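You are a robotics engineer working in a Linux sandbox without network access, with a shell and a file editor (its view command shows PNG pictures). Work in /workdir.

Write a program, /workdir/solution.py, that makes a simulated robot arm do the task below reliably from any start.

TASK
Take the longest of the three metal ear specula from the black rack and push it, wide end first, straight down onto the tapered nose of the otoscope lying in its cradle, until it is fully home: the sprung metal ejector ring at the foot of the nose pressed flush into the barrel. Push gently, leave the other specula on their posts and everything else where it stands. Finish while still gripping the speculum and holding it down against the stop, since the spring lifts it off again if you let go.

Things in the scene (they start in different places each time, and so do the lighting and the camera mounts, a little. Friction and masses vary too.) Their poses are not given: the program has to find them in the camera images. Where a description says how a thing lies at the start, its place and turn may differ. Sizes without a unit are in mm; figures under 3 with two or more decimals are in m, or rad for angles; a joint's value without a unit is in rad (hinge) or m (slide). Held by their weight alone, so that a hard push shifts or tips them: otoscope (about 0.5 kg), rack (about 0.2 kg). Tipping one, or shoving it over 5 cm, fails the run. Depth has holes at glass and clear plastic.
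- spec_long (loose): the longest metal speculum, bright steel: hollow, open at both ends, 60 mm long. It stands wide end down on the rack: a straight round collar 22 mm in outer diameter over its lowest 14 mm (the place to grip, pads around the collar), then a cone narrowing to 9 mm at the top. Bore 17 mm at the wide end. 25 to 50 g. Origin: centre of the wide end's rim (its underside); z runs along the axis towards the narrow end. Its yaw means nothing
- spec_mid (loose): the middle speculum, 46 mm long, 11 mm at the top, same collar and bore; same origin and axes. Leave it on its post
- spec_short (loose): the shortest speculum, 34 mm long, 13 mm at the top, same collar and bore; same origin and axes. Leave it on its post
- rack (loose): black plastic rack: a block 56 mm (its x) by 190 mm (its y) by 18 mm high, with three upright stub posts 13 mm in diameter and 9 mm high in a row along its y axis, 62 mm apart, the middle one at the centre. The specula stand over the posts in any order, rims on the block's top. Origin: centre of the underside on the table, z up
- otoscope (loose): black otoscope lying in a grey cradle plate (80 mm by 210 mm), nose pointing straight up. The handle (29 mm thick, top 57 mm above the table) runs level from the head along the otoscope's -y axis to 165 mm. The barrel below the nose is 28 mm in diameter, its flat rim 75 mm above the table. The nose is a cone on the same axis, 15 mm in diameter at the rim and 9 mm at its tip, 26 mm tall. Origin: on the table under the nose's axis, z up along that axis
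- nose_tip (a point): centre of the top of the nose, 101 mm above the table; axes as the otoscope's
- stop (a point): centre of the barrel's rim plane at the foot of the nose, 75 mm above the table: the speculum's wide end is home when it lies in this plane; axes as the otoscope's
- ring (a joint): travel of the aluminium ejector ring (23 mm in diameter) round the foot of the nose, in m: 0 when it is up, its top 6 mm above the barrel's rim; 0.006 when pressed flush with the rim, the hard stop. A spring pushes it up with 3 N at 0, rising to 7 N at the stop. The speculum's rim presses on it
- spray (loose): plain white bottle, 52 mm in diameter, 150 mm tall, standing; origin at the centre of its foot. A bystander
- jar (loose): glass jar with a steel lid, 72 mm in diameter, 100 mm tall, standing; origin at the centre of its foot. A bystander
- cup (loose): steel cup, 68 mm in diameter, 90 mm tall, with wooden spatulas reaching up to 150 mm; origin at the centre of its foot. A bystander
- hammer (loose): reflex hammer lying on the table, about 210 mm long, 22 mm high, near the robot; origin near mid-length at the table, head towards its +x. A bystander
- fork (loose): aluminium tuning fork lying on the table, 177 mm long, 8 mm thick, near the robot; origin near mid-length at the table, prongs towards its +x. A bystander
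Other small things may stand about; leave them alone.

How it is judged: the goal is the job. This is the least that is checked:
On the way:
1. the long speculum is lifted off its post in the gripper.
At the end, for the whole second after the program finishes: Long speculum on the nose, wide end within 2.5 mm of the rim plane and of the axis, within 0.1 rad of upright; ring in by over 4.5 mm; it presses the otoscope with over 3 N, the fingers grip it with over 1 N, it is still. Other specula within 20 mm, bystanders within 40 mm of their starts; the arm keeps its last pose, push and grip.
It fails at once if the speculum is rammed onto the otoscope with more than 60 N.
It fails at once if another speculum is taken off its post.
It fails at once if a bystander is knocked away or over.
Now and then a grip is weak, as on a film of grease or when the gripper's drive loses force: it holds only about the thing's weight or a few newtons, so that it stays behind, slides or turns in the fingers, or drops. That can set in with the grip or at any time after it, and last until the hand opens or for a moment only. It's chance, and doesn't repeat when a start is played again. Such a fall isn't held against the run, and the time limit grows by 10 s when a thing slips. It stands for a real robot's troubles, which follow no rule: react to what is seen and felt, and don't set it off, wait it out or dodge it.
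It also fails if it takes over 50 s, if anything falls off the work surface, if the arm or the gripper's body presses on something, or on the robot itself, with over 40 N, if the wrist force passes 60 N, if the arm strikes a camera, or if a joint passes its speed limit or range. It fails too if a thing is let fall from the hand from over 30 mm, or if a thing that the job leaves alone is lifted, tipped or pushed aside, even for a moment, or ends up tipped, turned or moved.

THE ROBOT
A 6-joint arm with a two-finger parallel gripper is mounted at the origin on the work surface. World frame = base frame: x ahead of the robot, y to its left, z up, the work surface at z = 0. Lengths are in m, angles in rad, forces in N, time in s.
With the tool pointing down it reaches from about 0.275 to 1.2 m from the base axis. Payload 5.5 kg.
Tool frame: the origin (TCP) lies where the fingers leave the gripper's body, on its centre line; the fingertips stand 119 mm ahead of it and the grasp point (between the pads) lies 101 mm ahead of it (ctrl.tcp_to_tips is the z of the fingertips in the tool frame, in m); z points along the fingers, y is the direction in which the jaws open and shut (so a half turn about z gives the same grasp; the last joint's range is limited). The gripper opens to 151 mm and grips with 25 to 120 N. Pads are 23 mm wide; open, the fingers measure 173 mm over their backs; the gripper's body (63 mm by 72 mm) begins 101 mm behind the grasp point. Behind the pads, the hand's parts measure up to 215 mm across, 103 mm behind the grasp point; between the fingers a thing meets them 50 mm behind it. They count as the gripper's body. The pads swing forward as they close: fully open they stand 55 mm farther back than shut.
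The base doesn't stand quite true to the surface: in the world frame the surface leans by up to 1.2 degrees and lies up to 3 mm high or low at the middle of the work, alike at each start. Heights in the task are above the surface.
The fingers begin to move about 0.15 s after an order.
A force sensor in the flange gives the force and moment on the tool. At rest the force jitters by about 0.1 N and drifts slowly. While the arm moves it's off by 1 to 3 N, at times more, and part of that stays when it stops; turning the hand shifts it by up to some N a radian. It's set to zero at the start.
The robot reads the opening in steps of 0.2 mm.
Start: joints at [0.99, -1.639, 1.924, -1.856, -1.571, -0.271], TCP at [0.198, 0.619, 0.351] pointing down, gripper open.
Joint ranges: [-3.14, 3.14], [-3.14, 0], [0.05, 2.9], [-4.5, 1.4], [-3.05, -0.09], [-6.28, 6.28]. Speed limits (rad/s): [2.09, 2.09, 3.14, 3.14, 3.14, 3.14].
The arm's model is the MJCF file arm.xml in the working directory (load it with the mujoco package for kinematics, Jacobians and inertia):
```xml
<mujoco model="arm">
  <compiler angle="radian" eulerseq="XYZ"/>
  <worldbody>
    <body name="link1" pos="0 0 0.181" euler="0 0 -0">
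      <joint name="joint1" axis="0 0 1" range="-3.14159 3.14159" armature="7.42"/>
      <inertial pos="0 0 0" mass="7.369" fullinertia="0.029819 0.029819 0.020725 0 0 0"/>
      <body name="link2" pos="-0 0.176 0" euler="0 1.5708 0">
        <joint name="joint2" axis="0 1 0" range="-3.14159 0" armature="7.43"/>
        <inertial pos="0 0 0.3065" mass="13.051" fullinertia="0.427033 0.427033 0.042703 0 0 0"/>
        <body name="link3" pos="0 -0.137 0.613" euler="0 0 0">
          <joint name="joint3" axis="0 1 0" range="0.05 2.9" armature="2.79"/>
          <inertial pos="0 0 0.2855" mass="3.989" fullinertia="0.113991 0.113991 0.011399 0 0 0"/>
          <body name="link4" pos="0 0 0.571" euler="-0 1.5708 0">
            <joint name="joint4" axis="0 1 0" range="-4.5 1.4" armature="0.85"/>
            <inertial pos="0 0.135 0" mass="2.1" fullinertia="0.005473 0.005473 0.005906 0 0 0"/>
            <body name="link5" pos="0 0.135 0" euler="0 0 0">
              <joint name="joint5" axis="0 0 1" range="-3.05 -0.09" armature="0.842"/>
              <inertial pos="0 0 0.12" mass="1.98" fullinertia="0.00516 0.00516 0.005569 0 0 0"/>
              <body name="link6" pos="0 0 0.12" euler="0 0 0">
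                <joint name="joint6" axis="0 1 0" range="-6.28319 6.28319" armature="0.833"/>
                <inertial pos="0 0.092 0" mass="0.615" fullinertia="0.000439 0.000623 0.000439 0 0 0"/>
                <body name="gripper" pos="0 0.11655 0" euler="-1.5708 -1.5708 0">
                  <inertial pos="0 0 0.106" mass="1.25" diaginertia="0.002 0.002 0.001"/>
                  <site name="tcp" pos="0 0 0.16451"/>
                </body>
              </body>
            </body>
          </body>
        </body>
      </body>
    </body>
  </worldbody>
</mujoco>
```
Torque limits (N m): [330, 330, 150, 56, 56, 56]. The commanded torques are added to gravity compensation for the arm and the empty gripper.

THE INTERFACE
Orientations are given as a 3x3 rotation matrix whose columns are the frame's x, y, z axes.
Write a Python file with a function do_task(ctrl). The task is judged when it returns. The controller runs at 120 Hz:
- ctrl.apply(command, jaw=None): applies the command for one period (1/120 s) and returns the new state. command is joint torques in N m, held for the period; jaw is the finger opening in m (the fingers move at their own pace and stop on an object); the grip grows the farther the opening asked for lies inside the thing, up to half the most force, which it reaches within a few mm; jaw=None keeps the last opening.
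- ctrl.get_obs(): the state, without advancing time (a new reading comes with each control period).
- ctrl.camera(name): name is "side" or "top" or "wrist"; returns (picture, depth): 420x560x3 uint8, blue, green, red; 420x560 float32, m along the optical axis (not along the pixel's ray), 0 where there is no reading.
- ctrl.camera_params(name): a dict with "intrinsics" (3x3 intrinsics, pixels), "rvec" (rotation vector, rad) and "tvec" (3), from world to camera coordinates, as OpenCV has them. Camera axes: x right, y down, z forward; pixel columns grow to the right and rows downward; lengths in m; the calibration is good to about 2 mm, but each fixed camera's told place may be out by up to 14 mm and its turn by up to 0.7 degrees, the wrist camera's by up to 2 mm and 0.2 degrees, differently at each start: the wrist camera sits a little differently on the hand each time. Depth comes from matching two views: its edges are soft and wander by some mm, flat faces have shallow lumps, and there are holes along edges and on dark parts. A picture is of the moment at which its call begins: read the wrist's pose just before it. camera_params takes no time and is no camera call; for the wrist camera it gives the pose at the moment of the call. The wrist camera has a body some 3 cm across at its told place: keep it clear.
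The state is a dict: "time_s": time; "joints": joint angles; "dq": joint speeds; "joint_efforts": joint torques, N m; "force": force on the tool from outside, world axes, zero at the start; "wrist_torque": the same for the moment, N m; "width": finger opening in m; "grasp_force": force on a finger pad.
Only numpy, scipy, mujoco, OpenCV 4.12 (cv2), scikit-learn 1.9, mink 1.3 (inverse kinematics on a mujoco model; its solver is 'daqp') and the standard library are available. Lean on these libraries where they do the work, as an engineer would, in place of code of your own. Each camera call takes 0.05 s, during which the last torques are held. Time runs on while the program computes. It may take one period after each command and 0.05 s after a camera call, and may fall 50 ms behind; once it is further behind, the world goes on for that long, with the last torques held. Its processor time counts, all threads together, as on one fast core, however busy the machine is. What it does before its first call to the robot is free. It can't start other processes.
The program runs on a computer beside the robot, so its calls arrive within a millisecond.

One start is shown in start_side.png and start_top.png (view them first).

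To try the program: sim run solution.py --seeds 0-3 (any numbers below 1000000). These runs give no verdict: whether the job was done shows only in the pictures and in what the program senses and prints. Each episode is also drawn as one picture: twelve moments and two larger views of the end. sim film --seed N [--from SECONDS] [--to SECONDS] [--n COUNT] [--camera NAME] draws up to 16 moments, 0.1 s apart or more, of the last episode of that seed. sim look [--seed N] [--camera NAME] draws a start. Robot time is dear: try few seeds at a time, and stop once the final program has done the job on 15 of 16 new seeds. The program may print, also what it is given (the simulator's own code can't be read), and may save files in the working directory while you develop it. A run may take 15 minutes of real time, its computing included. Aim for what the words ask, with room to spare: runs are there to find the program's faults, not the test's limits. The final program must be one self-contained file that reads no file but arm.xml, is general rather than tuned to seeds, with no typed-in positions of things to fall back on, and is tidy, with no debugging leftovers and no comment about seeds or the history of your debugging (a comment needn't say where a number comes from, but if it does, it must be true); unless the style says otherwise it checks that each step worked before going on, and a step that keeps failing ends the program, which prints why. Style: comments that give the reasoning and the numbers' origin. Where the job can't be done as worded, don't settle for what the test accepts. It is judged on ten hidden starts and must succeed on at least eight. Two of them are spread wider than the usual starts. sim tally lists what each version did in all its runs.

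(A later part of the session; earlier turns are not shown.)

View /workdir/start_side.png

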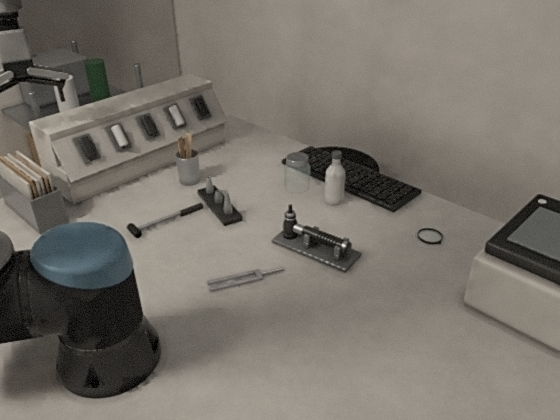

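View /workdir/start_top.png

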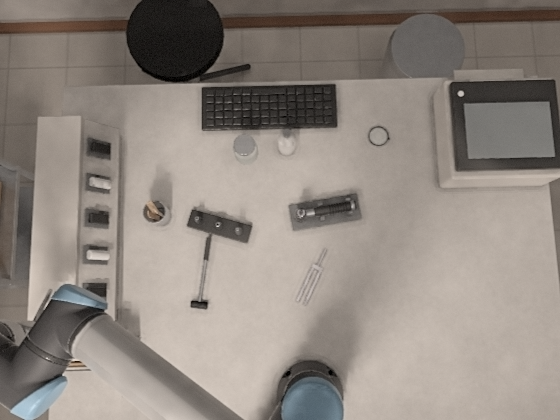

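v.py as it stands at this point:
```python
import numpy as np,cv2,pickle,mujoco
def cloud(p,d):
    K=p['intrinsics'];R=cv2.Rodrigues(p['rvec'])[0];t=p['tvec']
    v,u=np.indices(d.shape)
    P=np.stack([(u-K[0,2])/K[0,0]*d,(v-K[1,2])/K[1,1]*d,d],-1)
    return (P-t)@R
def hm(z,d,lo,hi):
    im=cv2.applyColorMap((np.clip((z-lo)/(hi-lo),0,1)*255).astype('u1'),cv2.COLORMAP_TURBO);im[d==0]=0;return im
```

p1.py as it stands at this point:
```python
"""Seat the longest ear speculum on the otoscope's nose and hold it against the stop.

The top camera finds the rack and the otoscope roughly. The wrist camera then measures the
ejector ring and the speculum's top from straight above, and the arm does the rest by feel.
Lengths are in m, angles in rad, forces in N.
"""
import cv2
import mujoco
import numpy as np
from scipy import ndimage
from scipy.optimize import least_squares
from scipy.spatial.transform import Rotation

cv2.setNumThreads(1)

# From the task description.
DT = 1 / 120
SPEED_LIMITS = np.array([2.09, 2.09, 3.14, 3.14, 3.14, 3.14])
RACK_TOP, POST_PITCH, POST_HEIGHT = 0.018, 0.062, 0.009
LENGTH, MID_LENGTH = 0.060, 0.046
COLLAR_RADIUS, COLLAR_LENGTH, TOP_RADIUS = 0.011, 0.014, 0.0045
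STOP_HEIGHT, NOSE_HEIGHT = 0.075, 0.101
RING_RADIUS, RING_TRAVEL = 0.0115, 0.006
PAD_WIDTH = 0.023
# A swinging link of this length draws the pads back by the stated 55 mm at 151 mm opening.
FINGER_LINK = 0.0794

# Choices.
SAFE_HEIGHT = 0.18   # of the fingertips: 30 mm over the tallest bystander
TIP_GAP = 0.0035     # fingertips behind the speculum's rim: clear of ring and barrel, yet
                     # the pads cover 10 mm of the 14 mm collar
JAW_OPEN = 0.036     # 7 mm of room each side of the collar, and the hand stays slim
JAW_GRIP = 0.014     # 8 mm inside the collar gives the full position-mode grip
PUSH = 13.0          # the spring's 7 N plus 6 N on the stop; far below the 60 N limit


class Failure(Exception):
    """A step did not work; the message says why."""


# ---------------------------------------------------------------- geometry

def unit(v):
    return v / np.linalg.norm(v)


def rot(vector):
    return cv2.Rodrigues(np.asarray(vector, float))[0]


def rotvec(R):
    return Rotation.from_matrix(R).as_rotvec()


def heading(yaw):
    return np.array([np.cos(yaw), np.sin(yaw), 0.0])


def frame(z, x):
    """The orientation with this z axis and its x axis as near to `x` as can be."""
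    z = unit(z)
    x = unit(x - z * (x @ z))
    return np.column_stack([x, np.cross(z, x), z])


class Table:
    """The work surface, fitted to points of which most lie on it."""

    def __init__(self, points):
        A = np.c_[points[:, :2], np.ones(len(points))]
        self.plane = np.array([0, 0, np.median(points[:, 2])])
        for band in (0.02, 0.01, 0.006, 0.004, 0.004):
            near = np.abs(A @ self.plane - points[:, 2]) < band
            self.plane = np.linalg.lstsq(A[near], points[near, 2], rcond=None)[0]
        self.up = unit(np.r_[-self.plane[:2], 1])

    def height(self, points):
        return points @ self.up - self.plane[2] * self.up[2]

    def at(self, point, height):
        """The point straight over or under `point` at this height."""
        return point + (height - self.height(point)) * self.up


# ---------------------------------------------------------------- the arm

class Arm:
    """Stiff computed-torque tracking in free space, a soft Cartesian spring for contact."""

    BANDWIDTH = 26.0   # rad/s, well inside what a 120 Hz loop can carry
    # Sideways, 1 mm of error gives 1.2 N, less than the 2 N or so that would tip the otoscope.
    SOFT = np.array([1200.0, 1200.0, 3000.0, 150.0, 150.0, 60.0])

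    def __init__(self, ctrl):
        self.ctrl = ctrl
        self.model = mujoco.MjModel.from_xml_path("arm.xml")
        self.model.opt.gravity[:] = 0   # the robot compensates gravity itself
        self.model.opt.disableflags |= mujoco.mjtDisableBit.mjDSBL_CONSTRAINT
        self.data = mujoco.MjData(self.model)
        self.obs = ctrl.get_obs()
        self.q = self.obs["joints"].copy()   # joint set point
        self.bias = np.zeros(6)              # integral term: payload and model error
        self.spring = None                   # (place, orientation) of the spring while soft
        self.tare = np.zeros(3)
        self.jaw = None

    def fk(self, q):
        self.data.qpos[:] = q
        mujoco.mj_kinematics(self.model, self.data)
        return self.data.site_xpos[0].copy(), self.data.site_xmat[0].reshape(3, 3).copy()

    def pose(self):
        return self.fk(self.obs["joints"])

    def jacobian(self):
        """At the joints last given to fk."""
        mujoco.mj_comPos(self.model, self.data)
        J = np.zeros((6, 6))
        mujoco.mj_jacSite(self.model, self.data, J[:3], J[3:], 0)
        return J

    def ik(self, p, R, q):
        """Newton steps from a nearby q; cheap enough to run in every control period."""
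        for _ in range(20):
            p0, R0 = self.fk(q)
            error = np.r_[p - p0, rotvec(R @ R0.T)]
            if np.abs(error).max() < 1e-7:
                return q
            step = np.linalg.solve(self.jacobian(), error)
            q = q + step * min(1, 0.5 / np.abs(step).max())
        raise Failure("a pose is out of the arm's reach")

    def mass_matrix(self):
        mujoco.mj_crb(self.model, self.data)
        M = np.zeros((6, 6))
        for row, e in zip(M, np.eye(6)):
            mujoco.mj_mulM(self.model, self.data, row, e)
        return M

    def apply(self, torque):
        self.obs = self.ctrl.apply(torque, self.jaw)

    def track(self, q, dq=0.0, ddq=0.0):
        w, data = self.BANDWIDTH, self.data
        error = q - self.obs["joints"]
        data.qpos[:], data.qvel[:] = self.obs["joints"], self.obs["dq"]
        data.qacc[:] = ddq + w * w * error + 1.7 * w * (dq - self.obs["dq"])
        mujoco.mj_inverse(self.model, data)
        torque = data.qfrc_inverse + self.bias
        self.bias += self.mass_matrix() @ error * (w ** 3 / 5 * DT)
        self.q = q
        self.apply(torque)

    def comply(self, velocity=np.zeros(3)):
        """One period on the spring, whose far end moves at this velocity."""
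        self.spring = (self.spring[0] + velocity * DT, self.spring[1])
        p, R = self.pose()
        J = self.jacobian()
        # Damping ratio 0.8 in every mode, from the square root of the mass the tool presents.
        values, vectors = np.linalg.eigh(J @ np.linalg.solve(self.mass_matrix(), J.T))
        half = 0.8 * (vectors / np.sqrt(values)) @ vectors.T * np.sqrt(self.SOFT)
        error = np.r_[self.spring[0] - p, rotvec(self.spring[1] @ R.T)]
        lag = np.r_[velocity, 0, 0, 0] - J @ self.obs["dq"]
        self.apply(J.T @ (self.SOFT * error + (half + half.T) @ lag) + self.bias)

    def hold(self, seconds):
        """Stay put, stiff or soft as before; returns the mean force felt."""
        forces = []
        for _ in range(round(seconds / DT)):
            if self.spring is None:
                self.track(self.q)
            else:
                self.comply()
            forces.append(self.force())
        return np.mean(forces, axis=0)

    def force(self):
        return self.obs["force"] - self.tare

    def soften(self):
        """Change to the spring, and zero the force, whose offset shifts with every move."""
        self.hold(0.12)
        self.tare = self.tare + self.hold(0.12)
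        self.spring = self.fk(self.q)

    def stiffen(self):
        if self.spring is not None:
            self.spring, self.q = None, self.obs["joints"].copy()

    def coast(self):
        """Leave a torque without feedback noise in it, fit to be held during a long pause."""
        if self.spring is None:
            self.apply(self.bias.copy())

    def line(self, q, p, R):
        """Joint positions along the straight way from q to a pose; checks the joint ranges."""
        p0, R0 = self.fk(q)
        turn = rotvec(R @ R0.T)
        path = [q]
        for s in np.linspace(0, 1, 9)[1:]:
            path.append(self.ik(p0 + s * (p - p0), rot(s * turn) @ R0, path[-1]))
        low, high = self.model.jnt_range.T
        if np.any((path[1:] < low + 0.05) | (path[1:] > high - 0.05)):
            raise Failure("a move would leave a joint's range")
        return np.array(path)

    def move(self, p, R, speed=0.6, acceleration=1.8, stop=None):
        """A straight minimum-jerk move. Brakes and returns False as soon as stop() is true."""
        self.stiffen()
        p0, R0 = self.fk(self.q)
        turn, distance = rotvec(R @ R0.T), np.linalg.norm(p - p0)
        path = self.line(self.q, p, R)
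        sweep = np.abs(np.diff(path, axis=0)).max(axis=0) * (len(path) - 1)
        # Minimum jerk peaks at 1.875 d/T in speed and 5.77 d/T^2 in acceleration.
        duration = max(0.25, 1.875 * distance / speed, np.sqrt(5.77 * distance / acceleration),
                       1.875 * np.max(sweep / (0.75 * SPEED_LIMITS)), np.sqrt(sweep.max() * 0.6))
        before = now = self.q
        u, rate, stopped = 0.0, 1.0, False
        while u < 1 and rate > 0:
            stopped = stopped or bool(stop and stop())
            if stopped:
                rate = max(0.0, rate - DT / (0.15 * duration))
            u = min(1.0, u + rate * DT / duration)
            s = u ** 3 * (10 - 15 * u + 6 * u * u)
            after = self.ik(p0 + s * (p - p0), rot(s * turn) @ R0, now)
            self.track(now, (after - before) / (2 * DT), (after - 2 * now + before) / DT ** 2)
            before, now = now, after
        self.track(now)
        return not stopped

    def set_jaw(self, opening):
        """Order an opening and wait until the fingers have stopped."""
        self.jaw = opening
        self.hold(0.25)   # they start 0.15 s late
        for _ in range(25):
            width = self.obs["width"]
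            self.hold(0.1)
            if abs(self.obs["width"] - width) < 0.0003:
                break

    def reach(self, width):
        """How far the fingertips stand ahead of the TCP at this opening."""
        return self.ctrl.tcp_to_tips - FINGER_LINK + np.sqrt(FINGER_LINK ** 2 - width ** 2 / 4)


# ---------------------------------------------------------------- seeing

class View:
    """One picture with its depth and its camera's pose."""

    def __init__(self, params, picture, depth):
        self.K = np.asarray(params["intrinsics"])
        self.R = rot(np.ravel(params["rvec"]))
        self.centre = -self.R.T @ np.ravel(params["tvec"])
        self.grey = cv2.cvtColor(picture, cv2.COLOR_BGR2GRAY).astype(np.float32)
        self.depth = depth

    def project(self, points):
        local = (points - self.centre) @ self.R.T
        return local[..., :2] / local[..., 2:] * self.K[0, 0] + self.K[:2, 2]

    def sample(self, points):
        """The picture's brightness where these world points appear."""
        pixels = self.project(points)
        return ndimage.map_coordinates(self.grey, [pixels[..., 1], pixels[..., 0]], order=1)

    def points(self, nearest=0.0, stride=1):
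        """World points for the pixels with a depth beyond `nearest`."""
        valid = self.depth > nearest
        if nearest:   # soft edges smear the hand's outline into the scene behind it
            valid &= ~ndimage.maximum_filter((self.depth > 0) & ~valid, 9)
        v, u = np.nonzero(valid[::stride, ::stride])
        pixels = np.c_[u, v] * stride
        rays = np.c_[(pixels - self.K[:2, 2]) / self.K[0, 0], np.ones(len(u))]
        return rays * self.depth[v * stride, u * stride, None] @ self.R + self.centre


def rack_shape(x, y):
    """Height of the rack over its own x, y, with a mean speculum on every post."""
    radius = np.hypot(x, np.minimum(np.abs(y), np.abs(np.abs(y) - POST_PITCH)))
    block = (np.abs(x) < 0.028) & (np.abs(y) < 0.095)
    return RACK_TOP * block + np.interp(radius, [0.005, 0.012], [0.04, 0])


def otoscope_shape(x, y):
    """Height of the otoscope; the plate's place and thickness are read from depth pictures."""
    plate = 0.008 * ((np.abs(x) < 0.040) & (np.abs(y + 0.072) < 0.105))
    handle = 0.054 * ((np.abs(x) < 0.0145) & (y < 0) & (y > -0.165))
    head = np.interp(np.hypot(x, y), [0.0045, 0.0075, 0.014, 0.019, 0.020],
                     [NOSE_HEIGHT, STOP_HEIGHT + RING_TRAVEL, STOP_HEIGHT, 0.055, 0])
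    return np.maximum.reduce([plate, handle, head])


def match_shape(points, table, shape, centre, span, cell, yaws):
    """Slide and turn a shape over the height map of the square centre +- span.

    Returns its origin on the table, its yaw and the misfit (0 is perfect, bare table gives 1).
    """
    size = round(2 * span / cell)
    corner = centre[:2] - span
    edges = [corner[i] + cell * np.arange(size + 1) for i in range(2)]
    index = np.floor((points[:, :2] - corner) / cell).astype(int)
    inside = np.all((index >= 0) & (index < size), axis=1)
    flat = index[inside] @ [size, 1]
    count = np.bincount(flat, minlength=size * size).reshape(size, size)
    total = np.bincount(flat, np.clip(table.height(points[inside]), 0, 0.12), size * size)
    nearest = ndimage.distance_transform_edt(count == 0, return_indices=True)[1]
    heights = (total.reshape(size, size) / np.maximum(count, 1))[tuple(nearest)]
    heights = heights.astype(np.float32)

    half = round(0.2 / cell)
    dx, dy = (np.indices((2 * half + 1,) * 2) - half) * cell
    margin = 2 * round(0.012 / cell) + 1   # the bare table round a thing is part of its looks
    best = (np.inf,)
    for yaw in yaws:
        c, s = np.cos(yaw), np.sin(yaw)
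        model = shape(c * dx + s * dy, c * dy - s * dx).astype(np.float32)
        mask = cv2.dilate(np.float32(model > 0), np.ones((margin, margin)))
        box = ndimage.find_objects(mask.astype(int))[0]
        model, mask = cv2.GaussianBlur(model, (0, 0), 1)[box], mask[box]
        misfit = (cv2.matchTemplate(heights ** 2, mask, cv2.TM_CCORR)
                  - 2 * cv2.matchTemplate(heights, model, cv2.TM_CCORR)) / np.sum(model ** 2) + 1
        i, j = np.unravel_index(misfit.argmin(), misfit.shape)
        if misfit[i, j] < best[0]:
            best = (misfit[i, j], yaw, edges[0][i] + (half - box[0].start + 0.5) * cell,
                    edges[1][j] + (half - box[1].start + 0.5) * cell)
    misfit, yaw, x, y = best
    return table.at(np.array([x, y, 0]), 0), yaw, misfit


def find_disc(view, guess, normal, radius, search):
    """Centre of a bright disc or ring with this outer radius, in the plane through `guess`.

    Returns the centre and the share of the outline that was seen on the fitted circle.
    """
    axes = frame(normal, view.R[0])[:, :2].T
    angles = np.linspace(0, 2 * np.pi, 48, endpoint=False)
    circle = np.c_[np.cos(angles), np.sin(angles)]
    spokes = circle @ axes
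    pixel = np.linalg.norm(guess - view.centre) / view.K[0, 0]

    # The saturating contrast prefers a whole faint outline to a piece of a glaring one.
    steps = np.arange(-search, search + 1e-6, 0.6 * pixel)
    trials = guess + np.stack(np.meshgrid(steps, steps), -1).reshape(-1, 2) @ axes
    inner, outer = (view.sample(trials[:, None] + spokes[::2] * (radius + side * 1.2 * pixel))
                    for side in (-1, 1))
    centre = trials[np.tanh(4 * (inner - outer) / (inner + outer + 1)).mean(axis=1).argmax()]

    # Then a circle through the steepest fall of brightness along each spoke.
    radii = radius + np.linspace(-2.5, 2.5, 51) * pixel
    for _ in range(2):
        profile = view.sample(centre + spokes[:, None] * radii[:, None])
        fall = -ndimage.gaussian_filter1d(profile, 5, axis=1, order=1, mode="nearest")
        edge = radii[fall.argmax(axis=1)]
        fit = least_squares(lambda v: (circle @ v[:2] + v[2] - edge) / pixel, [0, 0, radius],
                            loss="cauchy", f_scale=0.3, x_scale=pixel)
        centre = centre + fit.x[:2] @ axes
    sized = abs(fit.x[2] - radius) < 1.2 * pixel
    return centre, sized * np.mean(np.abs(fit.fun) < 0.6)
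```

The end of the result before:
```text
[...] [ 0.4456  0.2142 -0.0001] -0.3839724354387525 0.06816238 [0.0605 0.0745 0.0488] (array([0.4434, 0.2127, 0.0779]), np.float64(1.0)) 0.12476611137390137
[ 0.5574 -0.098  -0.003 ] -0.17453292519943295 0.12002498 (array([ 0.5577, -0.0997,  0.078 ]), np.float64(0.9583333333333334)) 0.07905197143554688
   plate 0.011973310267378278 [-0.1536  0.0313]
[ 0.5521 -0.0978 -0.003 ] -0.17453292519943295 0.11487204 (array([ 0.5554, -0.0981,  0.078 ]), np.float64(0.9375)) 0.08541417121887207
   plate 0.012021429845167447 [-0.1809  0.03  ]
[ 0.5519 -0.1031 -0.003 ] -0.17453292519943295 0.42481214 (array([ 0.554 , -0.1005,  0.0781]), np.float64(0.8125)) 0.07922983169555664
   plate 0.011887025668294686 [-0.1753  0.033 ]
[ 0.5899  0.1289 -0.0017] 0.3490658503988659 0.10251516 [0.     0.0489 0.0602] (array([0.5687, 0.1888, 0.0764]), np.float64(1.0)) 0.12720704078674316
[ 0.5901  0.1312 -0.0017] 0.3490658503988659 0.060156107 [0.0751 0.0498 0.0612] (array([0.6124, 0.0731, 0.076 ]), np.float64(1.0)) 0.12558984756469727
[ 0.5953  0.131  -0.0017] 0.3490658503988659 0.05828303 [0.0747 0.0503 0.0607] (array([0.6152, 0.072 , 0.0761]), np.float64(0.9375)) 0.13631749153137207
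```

```bash
cd /workdir; sed -i 's/plate = 0.008 \* ((np.abs(x) < 0.040) & (np.abs(y + 0.072)/plate = 0.012 * ((np.abs(x) < 0.040) \& (np.abs(y + 0.074)/' p1.py
cat > p2.py <<'E'


def hand_clearance(points, p, R, opening):
    """Least distance from the points to the hand at this pose."""
    boxes = [((0, 0, 0.092), (0.013, opening / 2 + 0.010, 0.027)),
             ((0, 0, 0.033), (0.021, opening / 2 + 0.031, 0.033)),
             ((0, 0, -0.085), (0.040, 0.045, 0.085)),
             ((0.087, 0.017, -0.104), (0.025, 0.025, 0.025)),
             ((0, 0, -0.270), (0.065, 0.065, 0.100))]
    local = (points - p) @ R
    return min(np.linalg.norm(np.maximum(np.abs(local - centre) - half, 0), axis=1).min(initial=1)
               for centre, half in boxes)


class Job:
    def __init__(self, ctrl):
        self.ctrl = ctrl
        self.arm = Arm(ctrl)
        self.table = None
        self.camera_error = np.zeros(3)
        p, R = self.arm.pose()
        params = ctrl.camera_params("wrist")
        self.camera = R.T @ (-rot(np.ravel(params["rvec"])).T @ np.ravel(params["tvec"]) - p)

    def picture(self, name="wrist"):
        self.arm.hold(0.1)
        self.arm.coast()
        view = View(self.ctrl.camera_params(name), *self.ctrl.camera(name))
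        if name == "wrist":
            view.centre += self.arm.pose()[1] @ self.camera_error
        self.arm.obs = self.ctrl.get_obs()
        return view

    def down(self, yaw):
        return frame(-self.table.up, heading(yaw))

    def hover(self, point, yaw, by=np.zeros(3)):
        R = self.down(yaw)
        self.arm.move(self.table.at(point - R @ by, SAFE_HEIGHT + self.ctrl.tcp_to_tips), R)

    def look_down_on(self, point, yaw):
        self.hover(point, yaw, self.camera)
        return self.picture()

    def measure(self, what, point, height, radius, yaw):
        for attempt in range(3):
            view = self.look_down_on(point, yaw)
            centre, seen = find_disc(view, self.table.at(point, height), self.table.up, radius, 0.007)
            print(what, centre, seen)
            if seen > 0.6:
                return centre
        raise Failure(f"cannot make out the {what}")

    def survey(self):
        arm = self.arm
        arm.jaw = JAW_OPEN
        points = self.picture("top").points()
        points = points[(np.abs(points[:, 0] - 0.6) < 0.45) & (np.abs(points[:, 1]) < 0.55)]
        self.table = top = Table(points[::9])
        middle = np.array([0.6, 0, 0])
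        rack, rack_yaw, m1 = match_shape(points, top, rack_shape, middle, 0.52, 0.005, np.radians(np.arange(-90, 90, 10)))
        nose, nose_yaw, m2 = match_shape(points, top, otoscope_shape, middle, 0.52, 0.005, np.radians(np.arange(-180, 180, 10)))
        print('coarse', rack, rack_yaw, m1, nose, nose_yaw, m2)
        p, R = arm.pose()
        self.hover(nose, 0)
        pts = self.picture().points(0.26)
        self.table = Table(pts[::19])
        nose2, nose_yaw, m = match_shape(pts, self.table, otoscope_shape, nose, 0.22, 0.003, nose_yaw + np.radians(np.arange(-10, 11, 5)))
        print(nose2, m, self.table.plane)
        self.obstacles = [pts]
        yaws = (-0.8, 0.8)
        seen = [self.measure('ring', nose2, STOP_HEIGHT + RING_TRAVEL, RING_RADIUS, y) for y in yaws]
        Ra, Rb = (self.down(y)[:, :2] for y in yaws)
        e = np.linalg.lstsq(Ra - Rb, seen[1] - seen[0], rcond=None)[0]
        self.camera_error = np.r_[e, 0]
        self.nose = self.table.at(seen[0] + Ra @ e, 0)
        print('cam', e, self.nose)
        self.hover(rack, rack_yaw)
        pts = self.picture().points(0.26)
        rack, rack_yaw, m = match_shape(pts, self.table, rack_shape, rack, 0.16, 0.003, rack_yaw + np.radians(np.arange(-12, 13, 3)))
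        posts = [rack + i * POST_PITCH * heading(rack_yaw + np.pi / 2) for i in (-1, 0, 1)]
        hs = [np.percentile(np.r_[0, self.table.height(pts[np.linalg.norm(pts[:, :2] - p[:2], axis=1) < .012])], 97) for p in posts]
        print(rack, m, hs)
        self.post = posts[np.argmax(hs)]
        self.rack_yaw = rack_yaw

    def feel(self, force, distance, speed):
        arm = self.arm
        start = arm.spring[0]
        while arm.force() @ self.table.up < force:
            if np.linalg.norm(arm.spring[0] - start) > distance:
                return False
            arm.comply(-speed * self.table.up)
        return True

    def run(self):
        arm = self.arm
        self.survey()
        T = self.table; up = T.up
        yaw = self.rack_yaw
        top = self.measure('top', self.post, RACK_TOP + LENGTH, TOP_RADIUS, yaw)
        R = self.down(yaw)
        self.hover(top, yaw)
        arm.move(T.at(top, RACK_TOP + 0.005 + arm.reach(JAW_OPEN)), R, 0.3)
        arm.soften()
        print(self.feel(2.5, 0.012, 0.007))
        off = T.height(arm.pose()[0]) - arm.reach(arm.obs['width']) - RACK_TOP
        print('touch', off)
        T.plane[2] += off
        arm.move(T.at(top, RACK_TOP + TIP_GAP + arm.reach(0.022)), R)
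        self.picture()
        arm.soften()
        arm.set_jaw(0.004)
        print('grip', arm.obs['width'], arm.obs['grasp_force'], arm.force())
        self.picture()
        arm.move(T.at(top, 0.115 + TIP_GAP + arm.reach(0.022)), R, 0.2)
        self.picture()
        arm.move(T.at(self.nose, 0.115 + TIP_GAP + arm.reach(0.022)), R, 0.4)
        self.picture()
        arm.move(T.at(self.nose, 0.105 + TIP_GAP + arm.reach(0.022)), R, 0.4)
        arm.soften()
        print(self.feel(2.0, 0.04, 0.015), T.height(arm.pose()[0]) - TIP_GAP - arm.reach(0.022))
        print(self.feel(PUSH, 0.015, 0.008), T.height(arm.pose()[0]) - TIP_GAP - arm.reach(0.022))
        print(arm.hold(0.5), T.height(arm.pose()[0]) - TIP_GAP - arm.reach(0.022))
        self.picture()
        arm.hold(0.1)


def do_task(ctrl):
    Job(ctrl).run()
E
cat > rec.py <<'E'

import pickle as _pk
class _Rec:
    def __init__(s,c): s.c=c; s.tcp_to_tips=c.tcp_to_tips; s.log=[]; s.shots=[]
    def get_obs(s): return s.c.get_obs()
    def camera_params(s,n): return s.c.camera_params(n)
    def camera(s,n):
        p=s.c.camera_params(n); o=s.c.get_obs(); r=s.c.camera(n); s.shots.append((n,p,r[0],r[1],o)); return r
    def apply(s,t,jaw=None):
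        o=s.c.apply(t,jaw); s.log.append(np.r_[o['time_s'],o['joints'],o['force'],o['width'],o['grasp_force'],t]); return o
_do=do_task
def do_task(ctrl):
    np.set_printoptions(precision=4,suppress=True,linewidth=170)
    r=_Rec(ctrl)
    try: _do(r)
    finally:
        name='/workdir/data/r%04d.pk'%(int(abs(r.shots[0][1]['tvec'][0])*1e7)%10000); print('saved',name)
        _pk.dump((np.array(r.log),r.shots),open(name,'wb'))
E
cat p1.py p2.py rec.py > dev.py; sim run dev.py --seeds 0-2
```

```text
seed 0: ran (19.59 s, 0.15 s of it while the program computed)
  peaks (forces smoothed over 0.04 s; joint_speed as a share of its limit): {'wrist_N': 12.77, 'joint_speed': 0.75}
  printed:
    coarse [0.4525 0.2175 0.0044] -0.3490658503988659 0.06528342 [ 0.4925 -0.0775  0.0025] -0.5235987755982988 0.10305083
    [ 0.481  -0.074  -0.0012] 0.11186874 [ 0.0045  0.0076 -0.0028]
    ring [ 0.4862 -0.0733  0.0798] 1.0
    ring [ 0.4857 -0.0744  0.0798] 1.0
    cam [0.0008 0.0003] [ 0.4868 -0.0735 -0.0012]
    [0.444  0.212  0.0008] 0.06484568 [np.float64(0.05963186406718861), np.float64(0.07436271809920286), np.float64(0.047831246929949583)]
    top [0.4433 0.2121 0.0788] 1.0
    True
    touch -0.0017888124682133542
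    grip 0.016732 61.39911383613345 [ 0.9455 -0.0015  1.4025]
    True 0.08254305850902861
    True 0.07656045094464804
    [-0.1345 -0.4048  6.7581] 0.07667613872808886
    saved /workdir/data/r2330.pk
seed 1: ran (18.19 s, 0.13 s of it while the program computed)
  peaks (forces smoothed over 0.04 s; joint_speed as a share of its limit): {'wrist_N': 11.37, 'joint_speed': 0.74}
  printed:
    coarse [ 0.5825  0.1476 -0.0058] 0.3490658503988659 0.09107208 [ 0.5425 -0.0774 -0.0093] -0.17453292519943295 0.06289631
    [ 0.552  -0.0978 -0.0029] 0.08211845 [ 0.0041  0.0054 -0.0047]
    ring [ 0.5569 -0.0983  0.0781] 1.0
    ring [ 0.5541 -0.0991  0.0781] 1.0
    cam [0.0006 0.0019] [ 0.5563 -0.0996 -0.0029]
    [ 0.592   0.1301 -0.0015] 0.07051575 [np.float64(0.07506273894538436), np.float64(0.049319698789873155), np.float64(0.06056909651800183)]
    top [0.613  0.0712 0.0762] 1.0
    True
    touch 0.0009230511762457795
    grip 0.016909999999999998 61.38415328208794 [ 0.393  -0.2995  1.8719]
    True 0.0818375376465086
    True 0.07580095243483852
    [-0.3026 -0.682   6.8487] 0.07590505704608562
    saved /workdir/data/r3926.pk
seed 2: ran (18.74 s, 0.12 s of it while the program computed)
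  peaks (forces smoothed over 0.04 s; joint_speed as a share of its limit): {'wrist_N': 13.59, 'joint_speed': 0.75}
  printed:
    coarse [0.5274 0.0724 0.0066] -0.3490658503988659 0.1673215 [ 0.4675 -0.1075  0.0045] -0.17453292519943295 0.08999324
    [ 0.453  -0.107  -0.0031] 0.07707924 [ 0.0051  0.003  -0.0051]
    ring [ 0.453  -0.1045  0.0779] 0.9791666666666666
    ring [ 0.4535 -0.1061  0.0779] 0.9791666666666666
    cam [ 0.0011 -0.0004] [ 0.4544 -0.1048 -0.0031]
    [ 0.5099  0.067  -0.0023] 0.07017797 [np.float64(0.05048501940476287), np.float64(0.0749201302629833), np.float64(0.06120654302837207)]
    top [0.5112 0.0676 0.0757] 1.0
    True
    touch 0.0009359410973725536
    grip 0.016909999999999998 61.41656639731082 [-0.0739 -0.0199  2.7434]
    True 0.08144553338034911
    True 0.07545673509689226
    [-0.2868 -0.1247  7.1077] 0.07557783059179977
    saved /workdir/data/r3396.pk
seed 0 drawn, picture: /workdir/pics/film_9_0.png
seed 1 drawn, picture: /workdir/pics/film_9_1.png
seed 2 drawn, picture: /workdir/pics/film_9_2.png
3 run
```

```bash
cd /workdir; cat > show.py <<'E'
import sys,pickle
from v import *
from p1 import *
np.set_printoptions(precision=2,suppress=True,linewidth=170)
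class C:
  def get_obs(s):return {'joints':np.zeros(6)}
a=Arm(C())
def load(n): return pickle.load(open(f'data/r{n}.pk','rb'))
def trace(L,t0,t1,k):
  for r in L[(L[:,0]>t0)&(L[:,0]<t1)][::k]: print('%.2f'%r[0],a.fk(r[1:7])[0]*1e3,r[7:10],'%.1f %.1f'%(r[10]*1e3,r[11]))
E
python -c "
from show import *
L,S=load('3926');print([round(s[4]['time_s'],2) for s in S])
trace(L,S[-6][4]['time_s']+2,S[-4][4]['time_s']+.5,6);print();trace(L,S[-1][4]['time_s']-2,99,4)
rows=[np.hstack([cv2.resize(s[2][170:330,180:340],None,fx=2.2,fy=2.2,interpolation=2) for s in S[-5:]]),np.hstack([cv2.resize(hm(s[3],s[3],.15,.27)[170:330,180:340],None,fx=2.2,fy=2.2,interpolation=0) for s in S[-5:]]),np.hstack([cv2.resize(S[i][2][50:130,220:300],None,fx=4.4,fy=4.4,interpolation=2) for i in (2,3,5,5,5)])]
cv2.imwrite('m.png',np.vstack(rows))
"
```

View /workdir/m.png

View /workdir/pics/film_9_1.png

```text
[0.11, 2.81, 3.71, 5.36, 6.53, 7.33, 10.1, 10.93, 12.01, 13.03, 16.74]
9.34 [612.54  70.89 136.71] [-6.48 -1.12  0.38] 36.0 0.0
9.39 [612.59  70.87 136.31] [-6.34 -0.92  0.15] 36.0 0.0
9.44 [612.65  70.85 135.9 ] [-6.53 -0.99  0.37] 36.0 0.0
9.49 [612.71  70.84 135.5 ] [-6.14 -0.79  0.15] 36.0 0.0
9.54 [612.76  70.83 135.11] [-6.03 -0.8   0.13] 36.0 0.0
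9.59 [612.79  70.83 134.71] [-6.18 -0.89  0.42] 36.0 0.0
9.64 [612.85  70.83 134.36] [-6.   -1.1   0.34] 36.0 0.0
9.69 [612.89  70.82 133.99] [-5.59 -0.83  0.52] 36.0 0.0
9.74 [613.    70.78 133.81] [-6.76 -0.27  5.18] 36.0 2.2
9.79 [612.95  70.8  134.34] [-6.24 -1.38 -0.17] 36.0 0.0
9.84 [612.84  70.83 135.88] [-6.04 -1.25  0.4 ] 36.0 0.0
9.89 [612.78  70.88 137.64] [-5.77 -1.37  0.71] 36.0 0.0
9.94 [612.7   70.92 138.53] [-6.38 -0.79  0.34] 36.0 0.0
9.99 [612.67  70.91 138.52] [-6.66 -1.26 -0.89] 36.0 0.0
10.04 [612.7   70.89 138.57] [-5.86 -1.53 -0.26] 36.0 0.0
10.09 [612.68  70.9  138.57] [-6.17 -1.12 -0.54] 36.0 0.0
10.19 [612.63  70.92 138.56] [-6.17 -0.87 -0.44] 36.0 0.0
10.24 [612.66  70.91 138.58] [-6.14 -1.02 -0.01] 36.0 0.0
10.29 [612.71  70.87 138.58] [-5.88 -1.33 -0.38] 36.0 0.0
10.34 [612.71  70.87 138.58] [-5.87 -1.03 -0.41] 36.0 0.0
10.39 [612.68  70.89 138.57] [-6.35 -1.06 -0.52] 36.0 0.0
10.44 [612.69  70.87 138.58] [-5.74 -1.26  0.23] 36.0 0.0
10.49 [612.68  70.87 138.56] [-6.41 -1.14 -0.44] 36.0 0.0
10.54 [612.68  70.85 138.56] [-6.13 -1.3  -0.13] 35.4 0.0
10.59 [612.69  70.83 138.56] [-6.26 -1.14 -0.48] 28.3 0.0
10.64 [612.72  70.82 138.6 ] [-8.63 -1.75 11.65] 20.6 17.4
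10.69 [613.21  70.75 139.52] [-5.37 -1.58  0.12] 16.9 61.1
10.74 [612.68  70.86 139.47] [-5.71 -1.15 -0.39] 16.9 61.1
10.79 [612.48  70.87 139.42] [-5.63 -1.22  1.45] 16.9 61.4
10.84 [612.47  70.87 139.41] [-6.06 -1.4   2.03] 16.9 61.4
10.89 [612.48  70.86 139.39] [-6.53 -0.84  2.93] 16.9 61.6
10.99 [612.46  70.86 139.4 ] [-5.97 -1.16  2.16] 16.9 61.5
11.04 [612.46  70.85 139.61] [-6.09 -1.63 -1.16] 16.9 61.1
11.09 [612.41  70.85 140.71] [-6.29 -1.64 -1.64] 16.9 61.1
11.14 [612.41  70.86 143.28] [-5.67 -0.98 -2.28] 16.9 61.1
11.19 [612.41  70.83 147.5 ] [-6.45 -0.56 -1.3 ] 16.9 61.1
11.24 [612.4   70.79 153.37] [-6.14 -0.42 -1.94] 16.9 61.1
11.29 [612.42  70.76 160.81] [-5.98 -0.67 -1.47] 16.9 61.1
11.34 [612.43  70.7  169.49] [-6.34  0.18 -1.21] 16.9 61.1
11.39 [612.42  70.67 179.03] [-5.4  -1.46 -1.85] 16.9 61.1

14.75 [ 555.38 -100.73  206.67] [-5.72 -1.23 -0.24] 16.9 61.1
14.78 [ 555.39 -100.73  206.17] [-5.93 -1.33  0.03] 16.9 61.1
14.82 [ 555.39 -100.73  205.67] [-6.1  -1.3  -0.29] 16.9 61.1
14.85 [ 555.4  -100.73  205.16] [-6.22 -0.79  0.34] 16.9 61.1
14.88 [ 555.4  -100.73  204.66] [-5.88 -0.8  -0.01] 16.9 61.1
14.92 [ 555.4  -100.74  204.16] [-6.24 -0.6  -0.12] 16.9 61.1
14.95 [ 555.39 -100.74  203.65] [-6.27 -1.11 -0.13] 16.9 61.1
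14.98 [ 555.39 -100.74  203.15] [-5.95 -0.88  0.19] 16.9 61.1
15.02 [ 555.39 -100.74  202.64] [-6.13 -1.9   0.02] 16.9 61.1
15.05 [ 555.4  -100.74  202.15] [-6.44 -0.76 -0.17] 16.9 61.1
15.08 [ 555.39 -100.72  201.63] [-6.06 -1.49 -0.  ] 16.9 61.1
15.12 [ 555.4  -100.73  201.15] [-7.27 -0.81  2.39] 16.9 61.5
15.15 [ 555.55 -100.81  200.92] [-6.71 -1.44  2.71] 16.9 61.5
15.18 [ 555.68 -100.87  200.8 ] [-6.6  -1.2   2.77] 16.9 61.5
15.22 [ 555.75 -100.9   200.7 ] [-6.82 -0.88  2.96] 16.9 61.5
15.25 [ 555.75 -100.89  200.58] [-6.5  -1.01  2.81] 16.9 61.5
15.28 [ 555.75 -100.89  200.48] [-6.22 -1.38  2.93] 16.9 61.5
15.32 [ 555.75 -100.88  200.36] [-5.79 -1.19  3.07] 16.9 61.5
15.35 [ 555.76 -100.88  200.22] [-5.63 -1.46  3.63] 16.9 61.5
15.38 [ 555.76 -100.88  200.05] [-5.42 -1.81  3.8 ] 16.9 61.5
15.42 [ 555.77 -100.88  199.86] [-5.63 -1.69  3.72] 16.9 61.6
15.45 [ 555.77 -100.88  199.67] [-5.77 -1.69  3.86] 16.9 61.6
15.48 [ 555.77 -100.88  199.46] [-5.67 -1.74  3.82] 16.9 61.6
15.52 [ 555.78 -100.88  199.25] [-5.67 -1.37  3.9 ] 16.9 61.6
15.55 [ 555.77 -100.88  199.03] [-5.75 -1.58  4.09] 16.9 61.6
15.58 [ 555.78 -100.87  198.8 ] [-6.05 -2.15  4.13] 16.9 61.6
15.62 [ 555.78 -100.88  198.58] [-5.91 -1.55  4.4 ] 16.9 61.7
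15.65 [ 555.78 -100.88  198.34] [-5.97 -1.48  4.21] 16.9 61.7
15.68 [ 555.79 -100.88  198.13] [-6.19 -1.18  4.51] 16.9 61.7
15.72 [ 555.78 -100.88  197.91] [-5.76 -1.38  4.54] 16.9 61.7
15.75 [ 555.79 -100.88  197.7 ] [-6.44 -1.1   4.62] 16.9 61.7
15.78 [ 555.79 -100.88  197.49] [-6.26 -1.45  4.66] 16.9 61.7
15.82 [ 555.79 -100.88  197.28] [-5.83 -1.31  4.86] 16.9 61.8
15.85 [ 555.79 -100.88  197.06] [-6.12 -1.23  5.66] 16.9 61.8
15.88 [ 555.79 -100.88  196.84] [-6.32 -1.4   5.48] 16.9 61.8
15.92 [ 555.8  -100.88  196.63] [-5.98 -0.88  5.61] 16.9 61.8
15.95 [ 555.8  -100.88  196.41] [-6.19 -1.53  5.77] 16.9 61.8
15.98 [ 555.8  -100.88  196.2 ] [-6.25 -1.32  5.96] 16.9 61.8
16.02 [ 555.8  -100.87  195.98] [-5.97 -1.5   6.34] 16.9 61.9
16.05 [ 555.8  -100.88  195.76] [-6.14 -1.24  6.43] 16.9 61.9
16.08 [ 555.8  -100.88  195.54] [-6.11 -1.61  6.46] 16.9 61.9
16.12 [ 555.8  -100.87  195.3 ] [-6.32 -1.54  6.39] 16.9 61.9
16.15 [ 555.85 -100.91  195.21] [-8.77  0.11 13.74] 16.9 62.9
16.18 [ 555.86 -100.9   195.29] [-6.55 -0.93  7.58] 16.9 62.1
16.22 [ 555.83 -100.88  195.36] [-5.53 -2.16  6.64] 16.9 62.0
16.25 [ 555.85 -100.89  195.42] [-6.08 -1.67  6.44] 16.9 61.9
16.28 [ 555.85 -100.89  195.43] [-5.83 -1.82  6.28] 16.9 61.9
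16.32 [ 555.85 -100.89  195.44] [-5.79 -1.31  6.69] 16.9 61.9
16.35 [ 555.84 -100.89  195.42] [-5.87 -1.8   6.38] 16.9 61.9
16.38 [ 555.85 -100.89  195.4 ] [-5.89 -1.65  6.53] 16.9 61.9
16.42 [ 555.85 -100.89  195.38] [-5.67 -1.41  6.44] 16.9 62.0
16.45 [ 555.85 -100.89  195.36] [-5.82 -1.58  6.62] 16.9 61.9
16.48 [ 555.85 -100.9   195.34] [-6.05 -1.95  6.89] 16.9 62.0
16.52 [ 555.85 -100.9   195.33] [-6.38 -1.53  6.5 ] 16.9 61.9
16.55 [ 555.85 -100.9   195.32] [-6.42 -1.21  6.52] 16.9 62.0
16.58 [ 555.85 -100.9   195.32] [-6.01 -1.58  6.41] 16.9 62.0
16.62 [ 555.86 -100.91  195.33] [-6.18 -1.    6.91] 16.9 61.9
16.65 [ 555.84 -100.9   195.33] [-5.75 -1.55  6.71] 16.9 62.0
16.68 [ 555.85 -100.9   195.33] [-5.99 -1.51  6.58] 16.9 62.0
16.72 [ 555.85 -100.9   195.34] [-6.16 -1.2   6.72] 16.9 62.0
16.80 [ 555.85 -100.91  195.34] [-6.22 -1.5   6.56] 16.9 62.0
16.83 [ 555.85 -100.9   195.33] [-5.95 -1.62  6.31] 16.9 62.0
16.87 [ 555.85 -100.9   195.33] [-5.88 -1.72  6.79] 16.9 62.0
```

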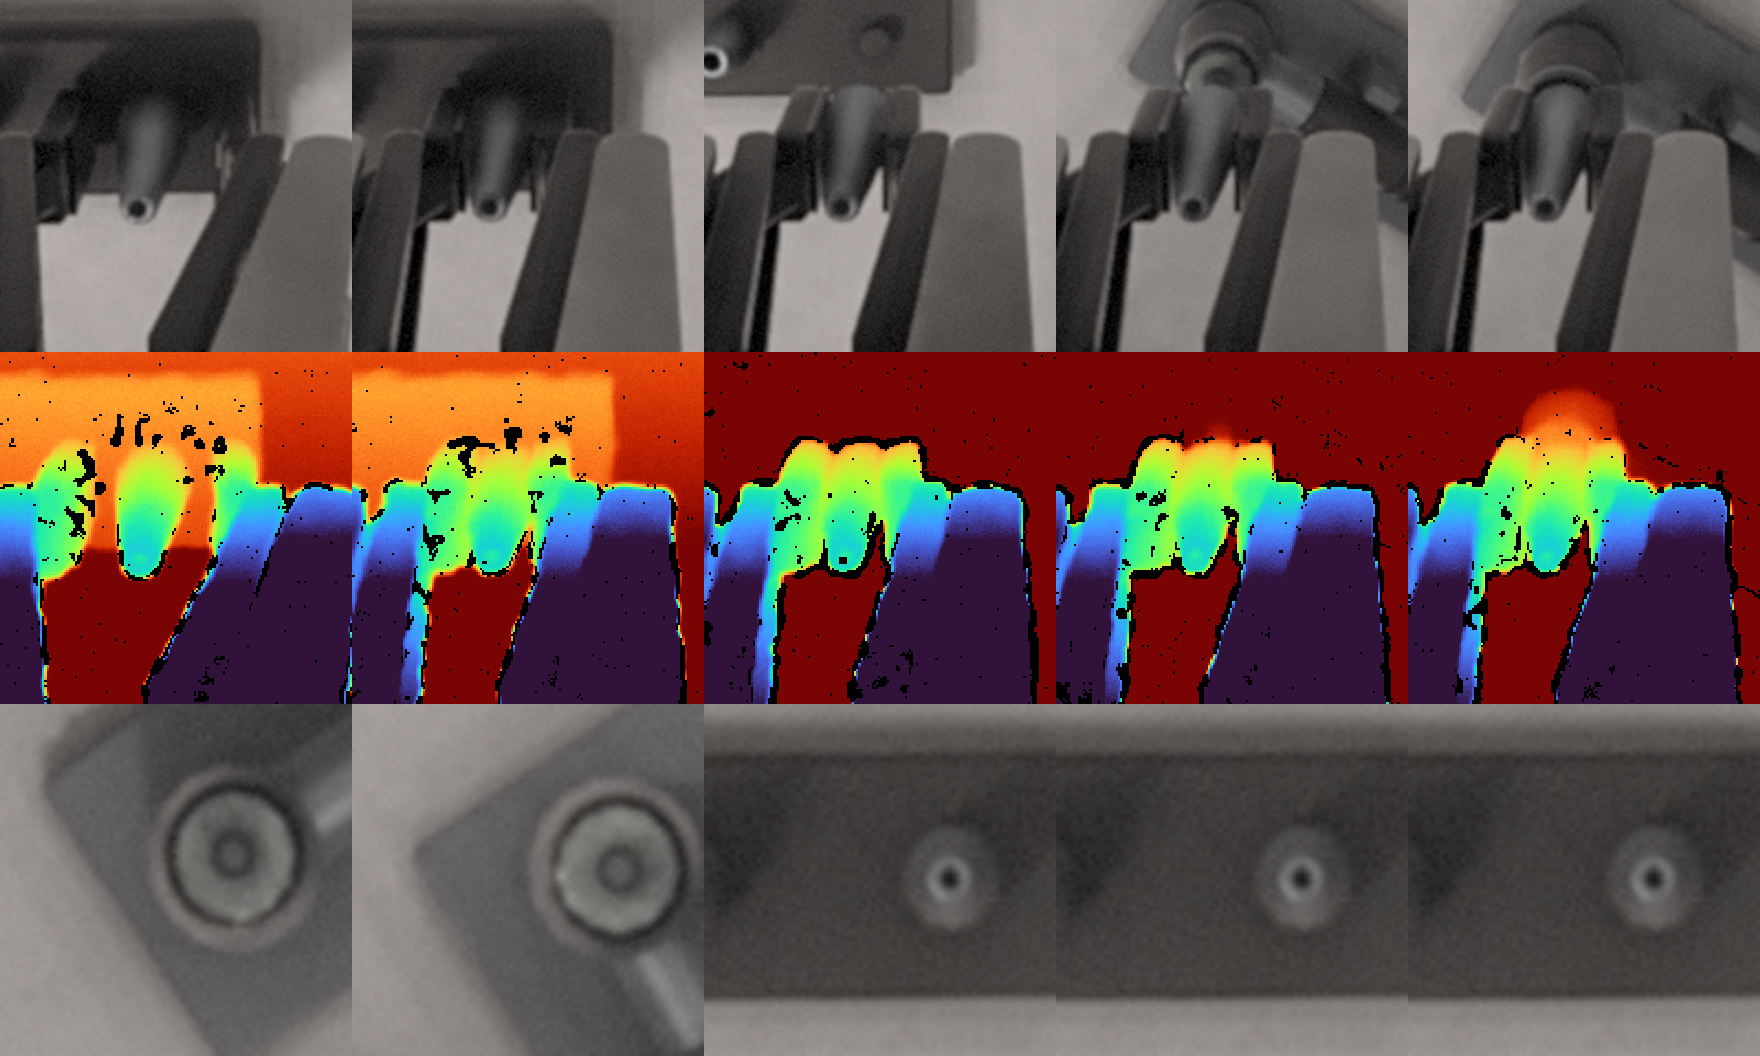

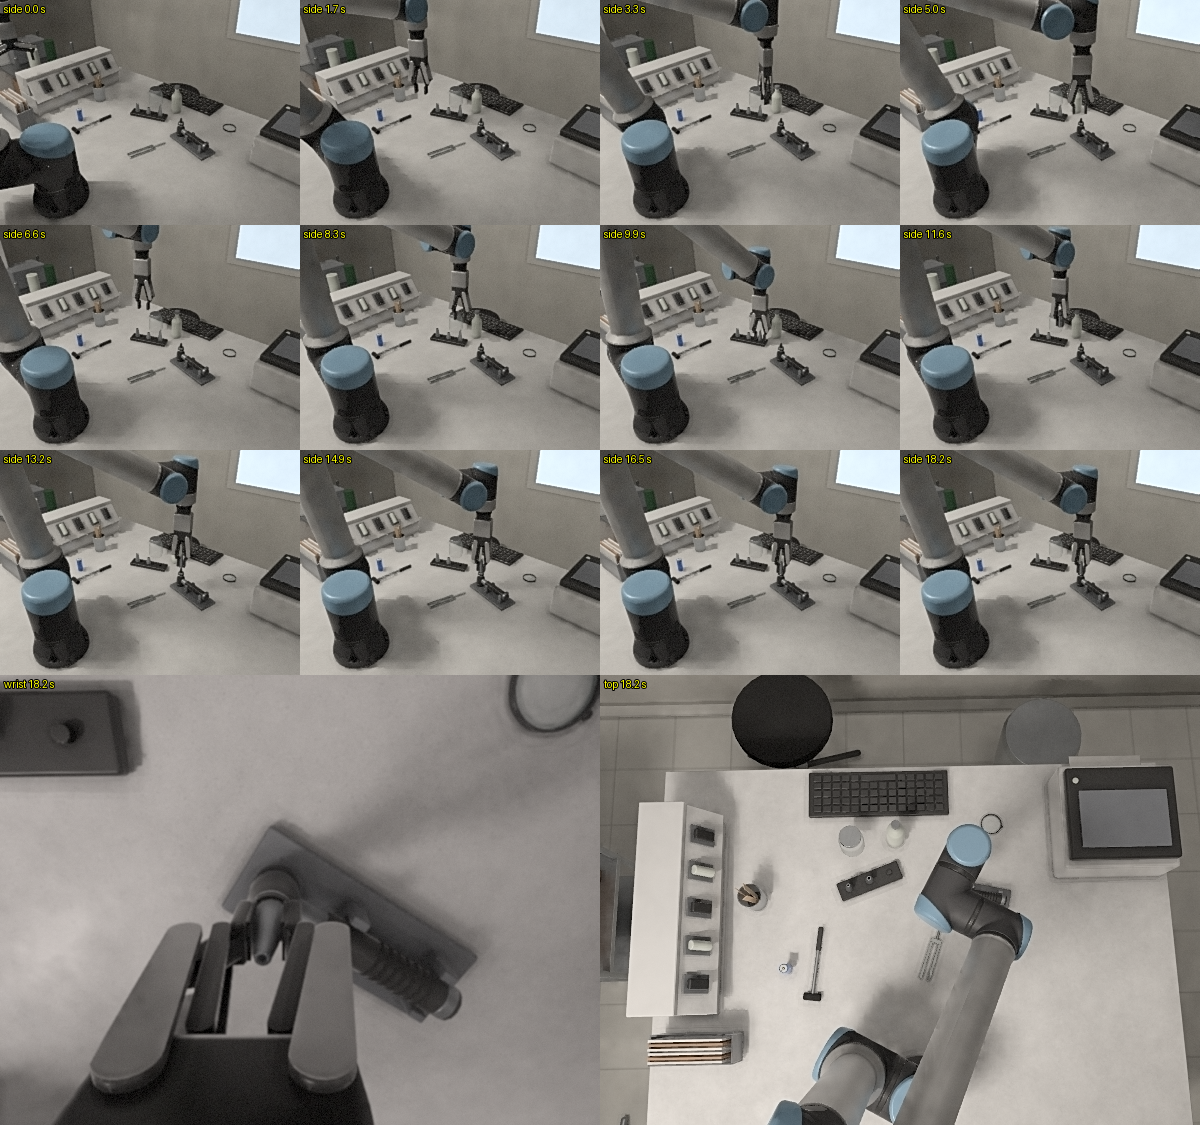

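```bash
cd /workdir; cat > fit.py <<'E'


def speculum_radius(along):
    return np.interp(along, [COLLAR_LENGTH, LENGTH], [COLLAR_RADIUS, TOP_RADIUS])


def speculum_distance(points, rim, axis):
    """Signed distance from the speculum's outer surface."""
    along = (points - rim) @ axis
    side = np.linalg.norm(points - rim - along[:, None] * axis, axis=1) - speculum_radius(along)
    end = np.maximum(-along, along - LENGTH)
    return np.where((side > 0) & (end > 0), np.hypot(side, end), np.maximum(side, end))


def fit_speculum(view, points, starts, shifts, turns):
    """Fit the speculum to depth points, from each (rim, axis) in `starts`.

    It may move along the rows of `shifts` and turn about the rows of `turns`. The points must
    lie on it, and the camera must not see through it, which pins it along its own axis.
    Returns rim, axis and the mean misfit in m.
    """
    nearest = ndimage.distance_transform_edt(view.depth == 0, return_indices=True)[1]
    depth = view.depth[tuple(nearest)]
    points = points[::1 + len(points) // 300]
    along = np.linspace(0.003, LENGTH - 0.003, 28)[:, None]

    def place(v, rim, axis):
        turned = rot(v[len(shifts):] @ turns / LENGTH) @ axis
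        return rim + v[:len(shifts)] @ shifts + (axis - turned) * LENGTH / 2, turned

    def residuals(v, *start):
        rim, axis = place(v, *start)
        facing = frame(axis, view.centre - rim)[:, 0]
        ridge = rim + along * axis + speculum_radius(along) * facing
        seen = ndimage.map_coordinates(depth, view.project(ridge).T[::-1], order=1, mode="nearest")
        beyond = np.clip(seen - (ridge - view.centre) @ view.R[2] - 0.002, 0, 0.01)
        return np.r_[speculum_distance(points, rim, axis), beyond]

    fits = [(least_squares(lambda v: 1000 * residuals(v / 1000, *start),
                           np.zeros(len(shifts) + len(turns)), loss="soft_l1", f_scale=0.7,
                           max_nfev=25, ftol=1e-4), start) for start in starts]
    fit, start = min(fits, key=lambda f: f[0].cost)
    return (*place(fit.x / 1000, *start), np.abs(fit.fun).mean() / 1000)
E
cat > t2.py <<'E'
from show import *
import time
exec(open('fit.py').read())
for n in ['2330','3926','3396']:
  L,S=load(n)
  for s in S[-4:]:
    V=View(*s[1:4]);p,R=a.fk(s[4]['joints']);t=time.time();P=V.points();Q=(P-p)@R
    k=(abs(Q[:,1])<.005)&(abs(Q[:,0])<.05)&(Q[:,2]>.045)&(Q[:,2]<.115)
    rim,ax,m=fit_speculum(V,P[k],[(p+R[:,2]*.118,-R[:,2])],R.T[[0,2]],R.T[[1]])
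    print(k.sum(),(rim-p)@R*1e3,ax@R*100,m*1e3,time.time()-t)
D=pickle.load(open('data/start3.pk','rb'));P=View(*D['top']).points()
for y in np.arange(-.7,.7,.1):
  print(round(y,1),np.array([np.percentile(np.r_[0,P[(abs(P[:,1]-y)<.05)&(abs(P[:,0]-x)<.05),2]],99) for x in np.arange(.2,1.01,.1)]))
E
python t2.py
```

```text
952 [ -0.22   0.   122.71] [  -0.25   -0.   -100.  ] 0.816407476672181 0.10841703414916992
936 [ -0.52  -0.   123.44] [   0.69   -0.   -100.  ] 0.49780406923307413 0.07016801834106445
951 [ -0.47  -0.   123.1 ] [   0.27    0.   -100.  ] 0.46870680559273853 0.052771806716918945
943 [ -0.51   0.   122.95] [   0.16   -0.   -100.  ] 0.5297936660091959 0.047196149826049805
965 [ -1.25   0.   123.82] [  1.69   0.   -99.99] 1.157352291968445 0.05021929740905762
898 [ -0.71  -0.   124.04] [  1.06  -0.   -99.99] 1.0134388533369232 0.04946565628051758
964 [ -0.92   0.   123.96] [  2.02   0.   -99.98] 1.211747937474962 0.06214284896850586
943 [ -1.04   0.   123.71] [  1.37   0.   -99.99] 0.7632632570738107 0.062392473220825195
928 [ -1.08   0.   123.96] [   0.58    0.   -100.  ] 0.7031984860374326 0.06139802932739258
941 [ -1.23  -0.   123.91] [   0.59   -0.   -100.  ] 0.6595329320871794 0.05794835090637207
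941 [ -0.77   0.   123.98] [  -0.49   -0.   -100.  ] 0.736270175158114 0.06654024124145508
940 [ -0.75   0.   124.03] [  -0.79   -0.   -100.  ] 0.488840917293649 0.056140899658203125
-0.7 [0.01 0.01 0.01 0.01 0.17 0.17 0.17 0.16 0.03]
-0.6 [0.01 0.01 0.01 0.01 0.17 0.17 0.17 0.16 0.03]
-0.5 [0.01 0.01 0.01 0.01 0.17 0.18 0.17 0.16 0.03]
-0.4 [ 0.01  0.01  0.01  0.01  0.16  0.17  0.16  0.16 -0.  ]
-0.3 [ 0.01  0.01  0.01  0.01  0.01  0.01  0.01  0.01 -0.  ]
-0.2 [ 0.01  0.01  0.06  0.05  0.01  0.01  0.01  0.01 -0.  ]
-0.1 [ 0.01  0.01  0.05  0.08  0.01  0.01  0.03  0.03 -0.01]
-0.0 [ 0.01  0.01  0.02  0.02  0.01  0.1   0.03  0.03 -0.  ]
0.1 [0.01 0.01 0.03 0.01 0.01 0.14 0.03 0.03 0.  ]
0.2 [ 0.74  0.02  0.04  0.05  0.02  0.11  0.04  0.03 -0.  ]
0.3 [ 0.74  0.02  0.02  0.04  0.01  0.09  0.03  0.03 -0.  ]
0.4 [0.71 0.69 0.03 0.1  0.02 0.02 0.02 0.02 0.01]
0.5 [0.68 0.68 0.1  0.12 0.14 0.11 0.1  0.02 0.01]
0.6 [ 0.59  0.39  0.21  0.21  0.21  0.21  0.21  0.02 -0.  ]
```

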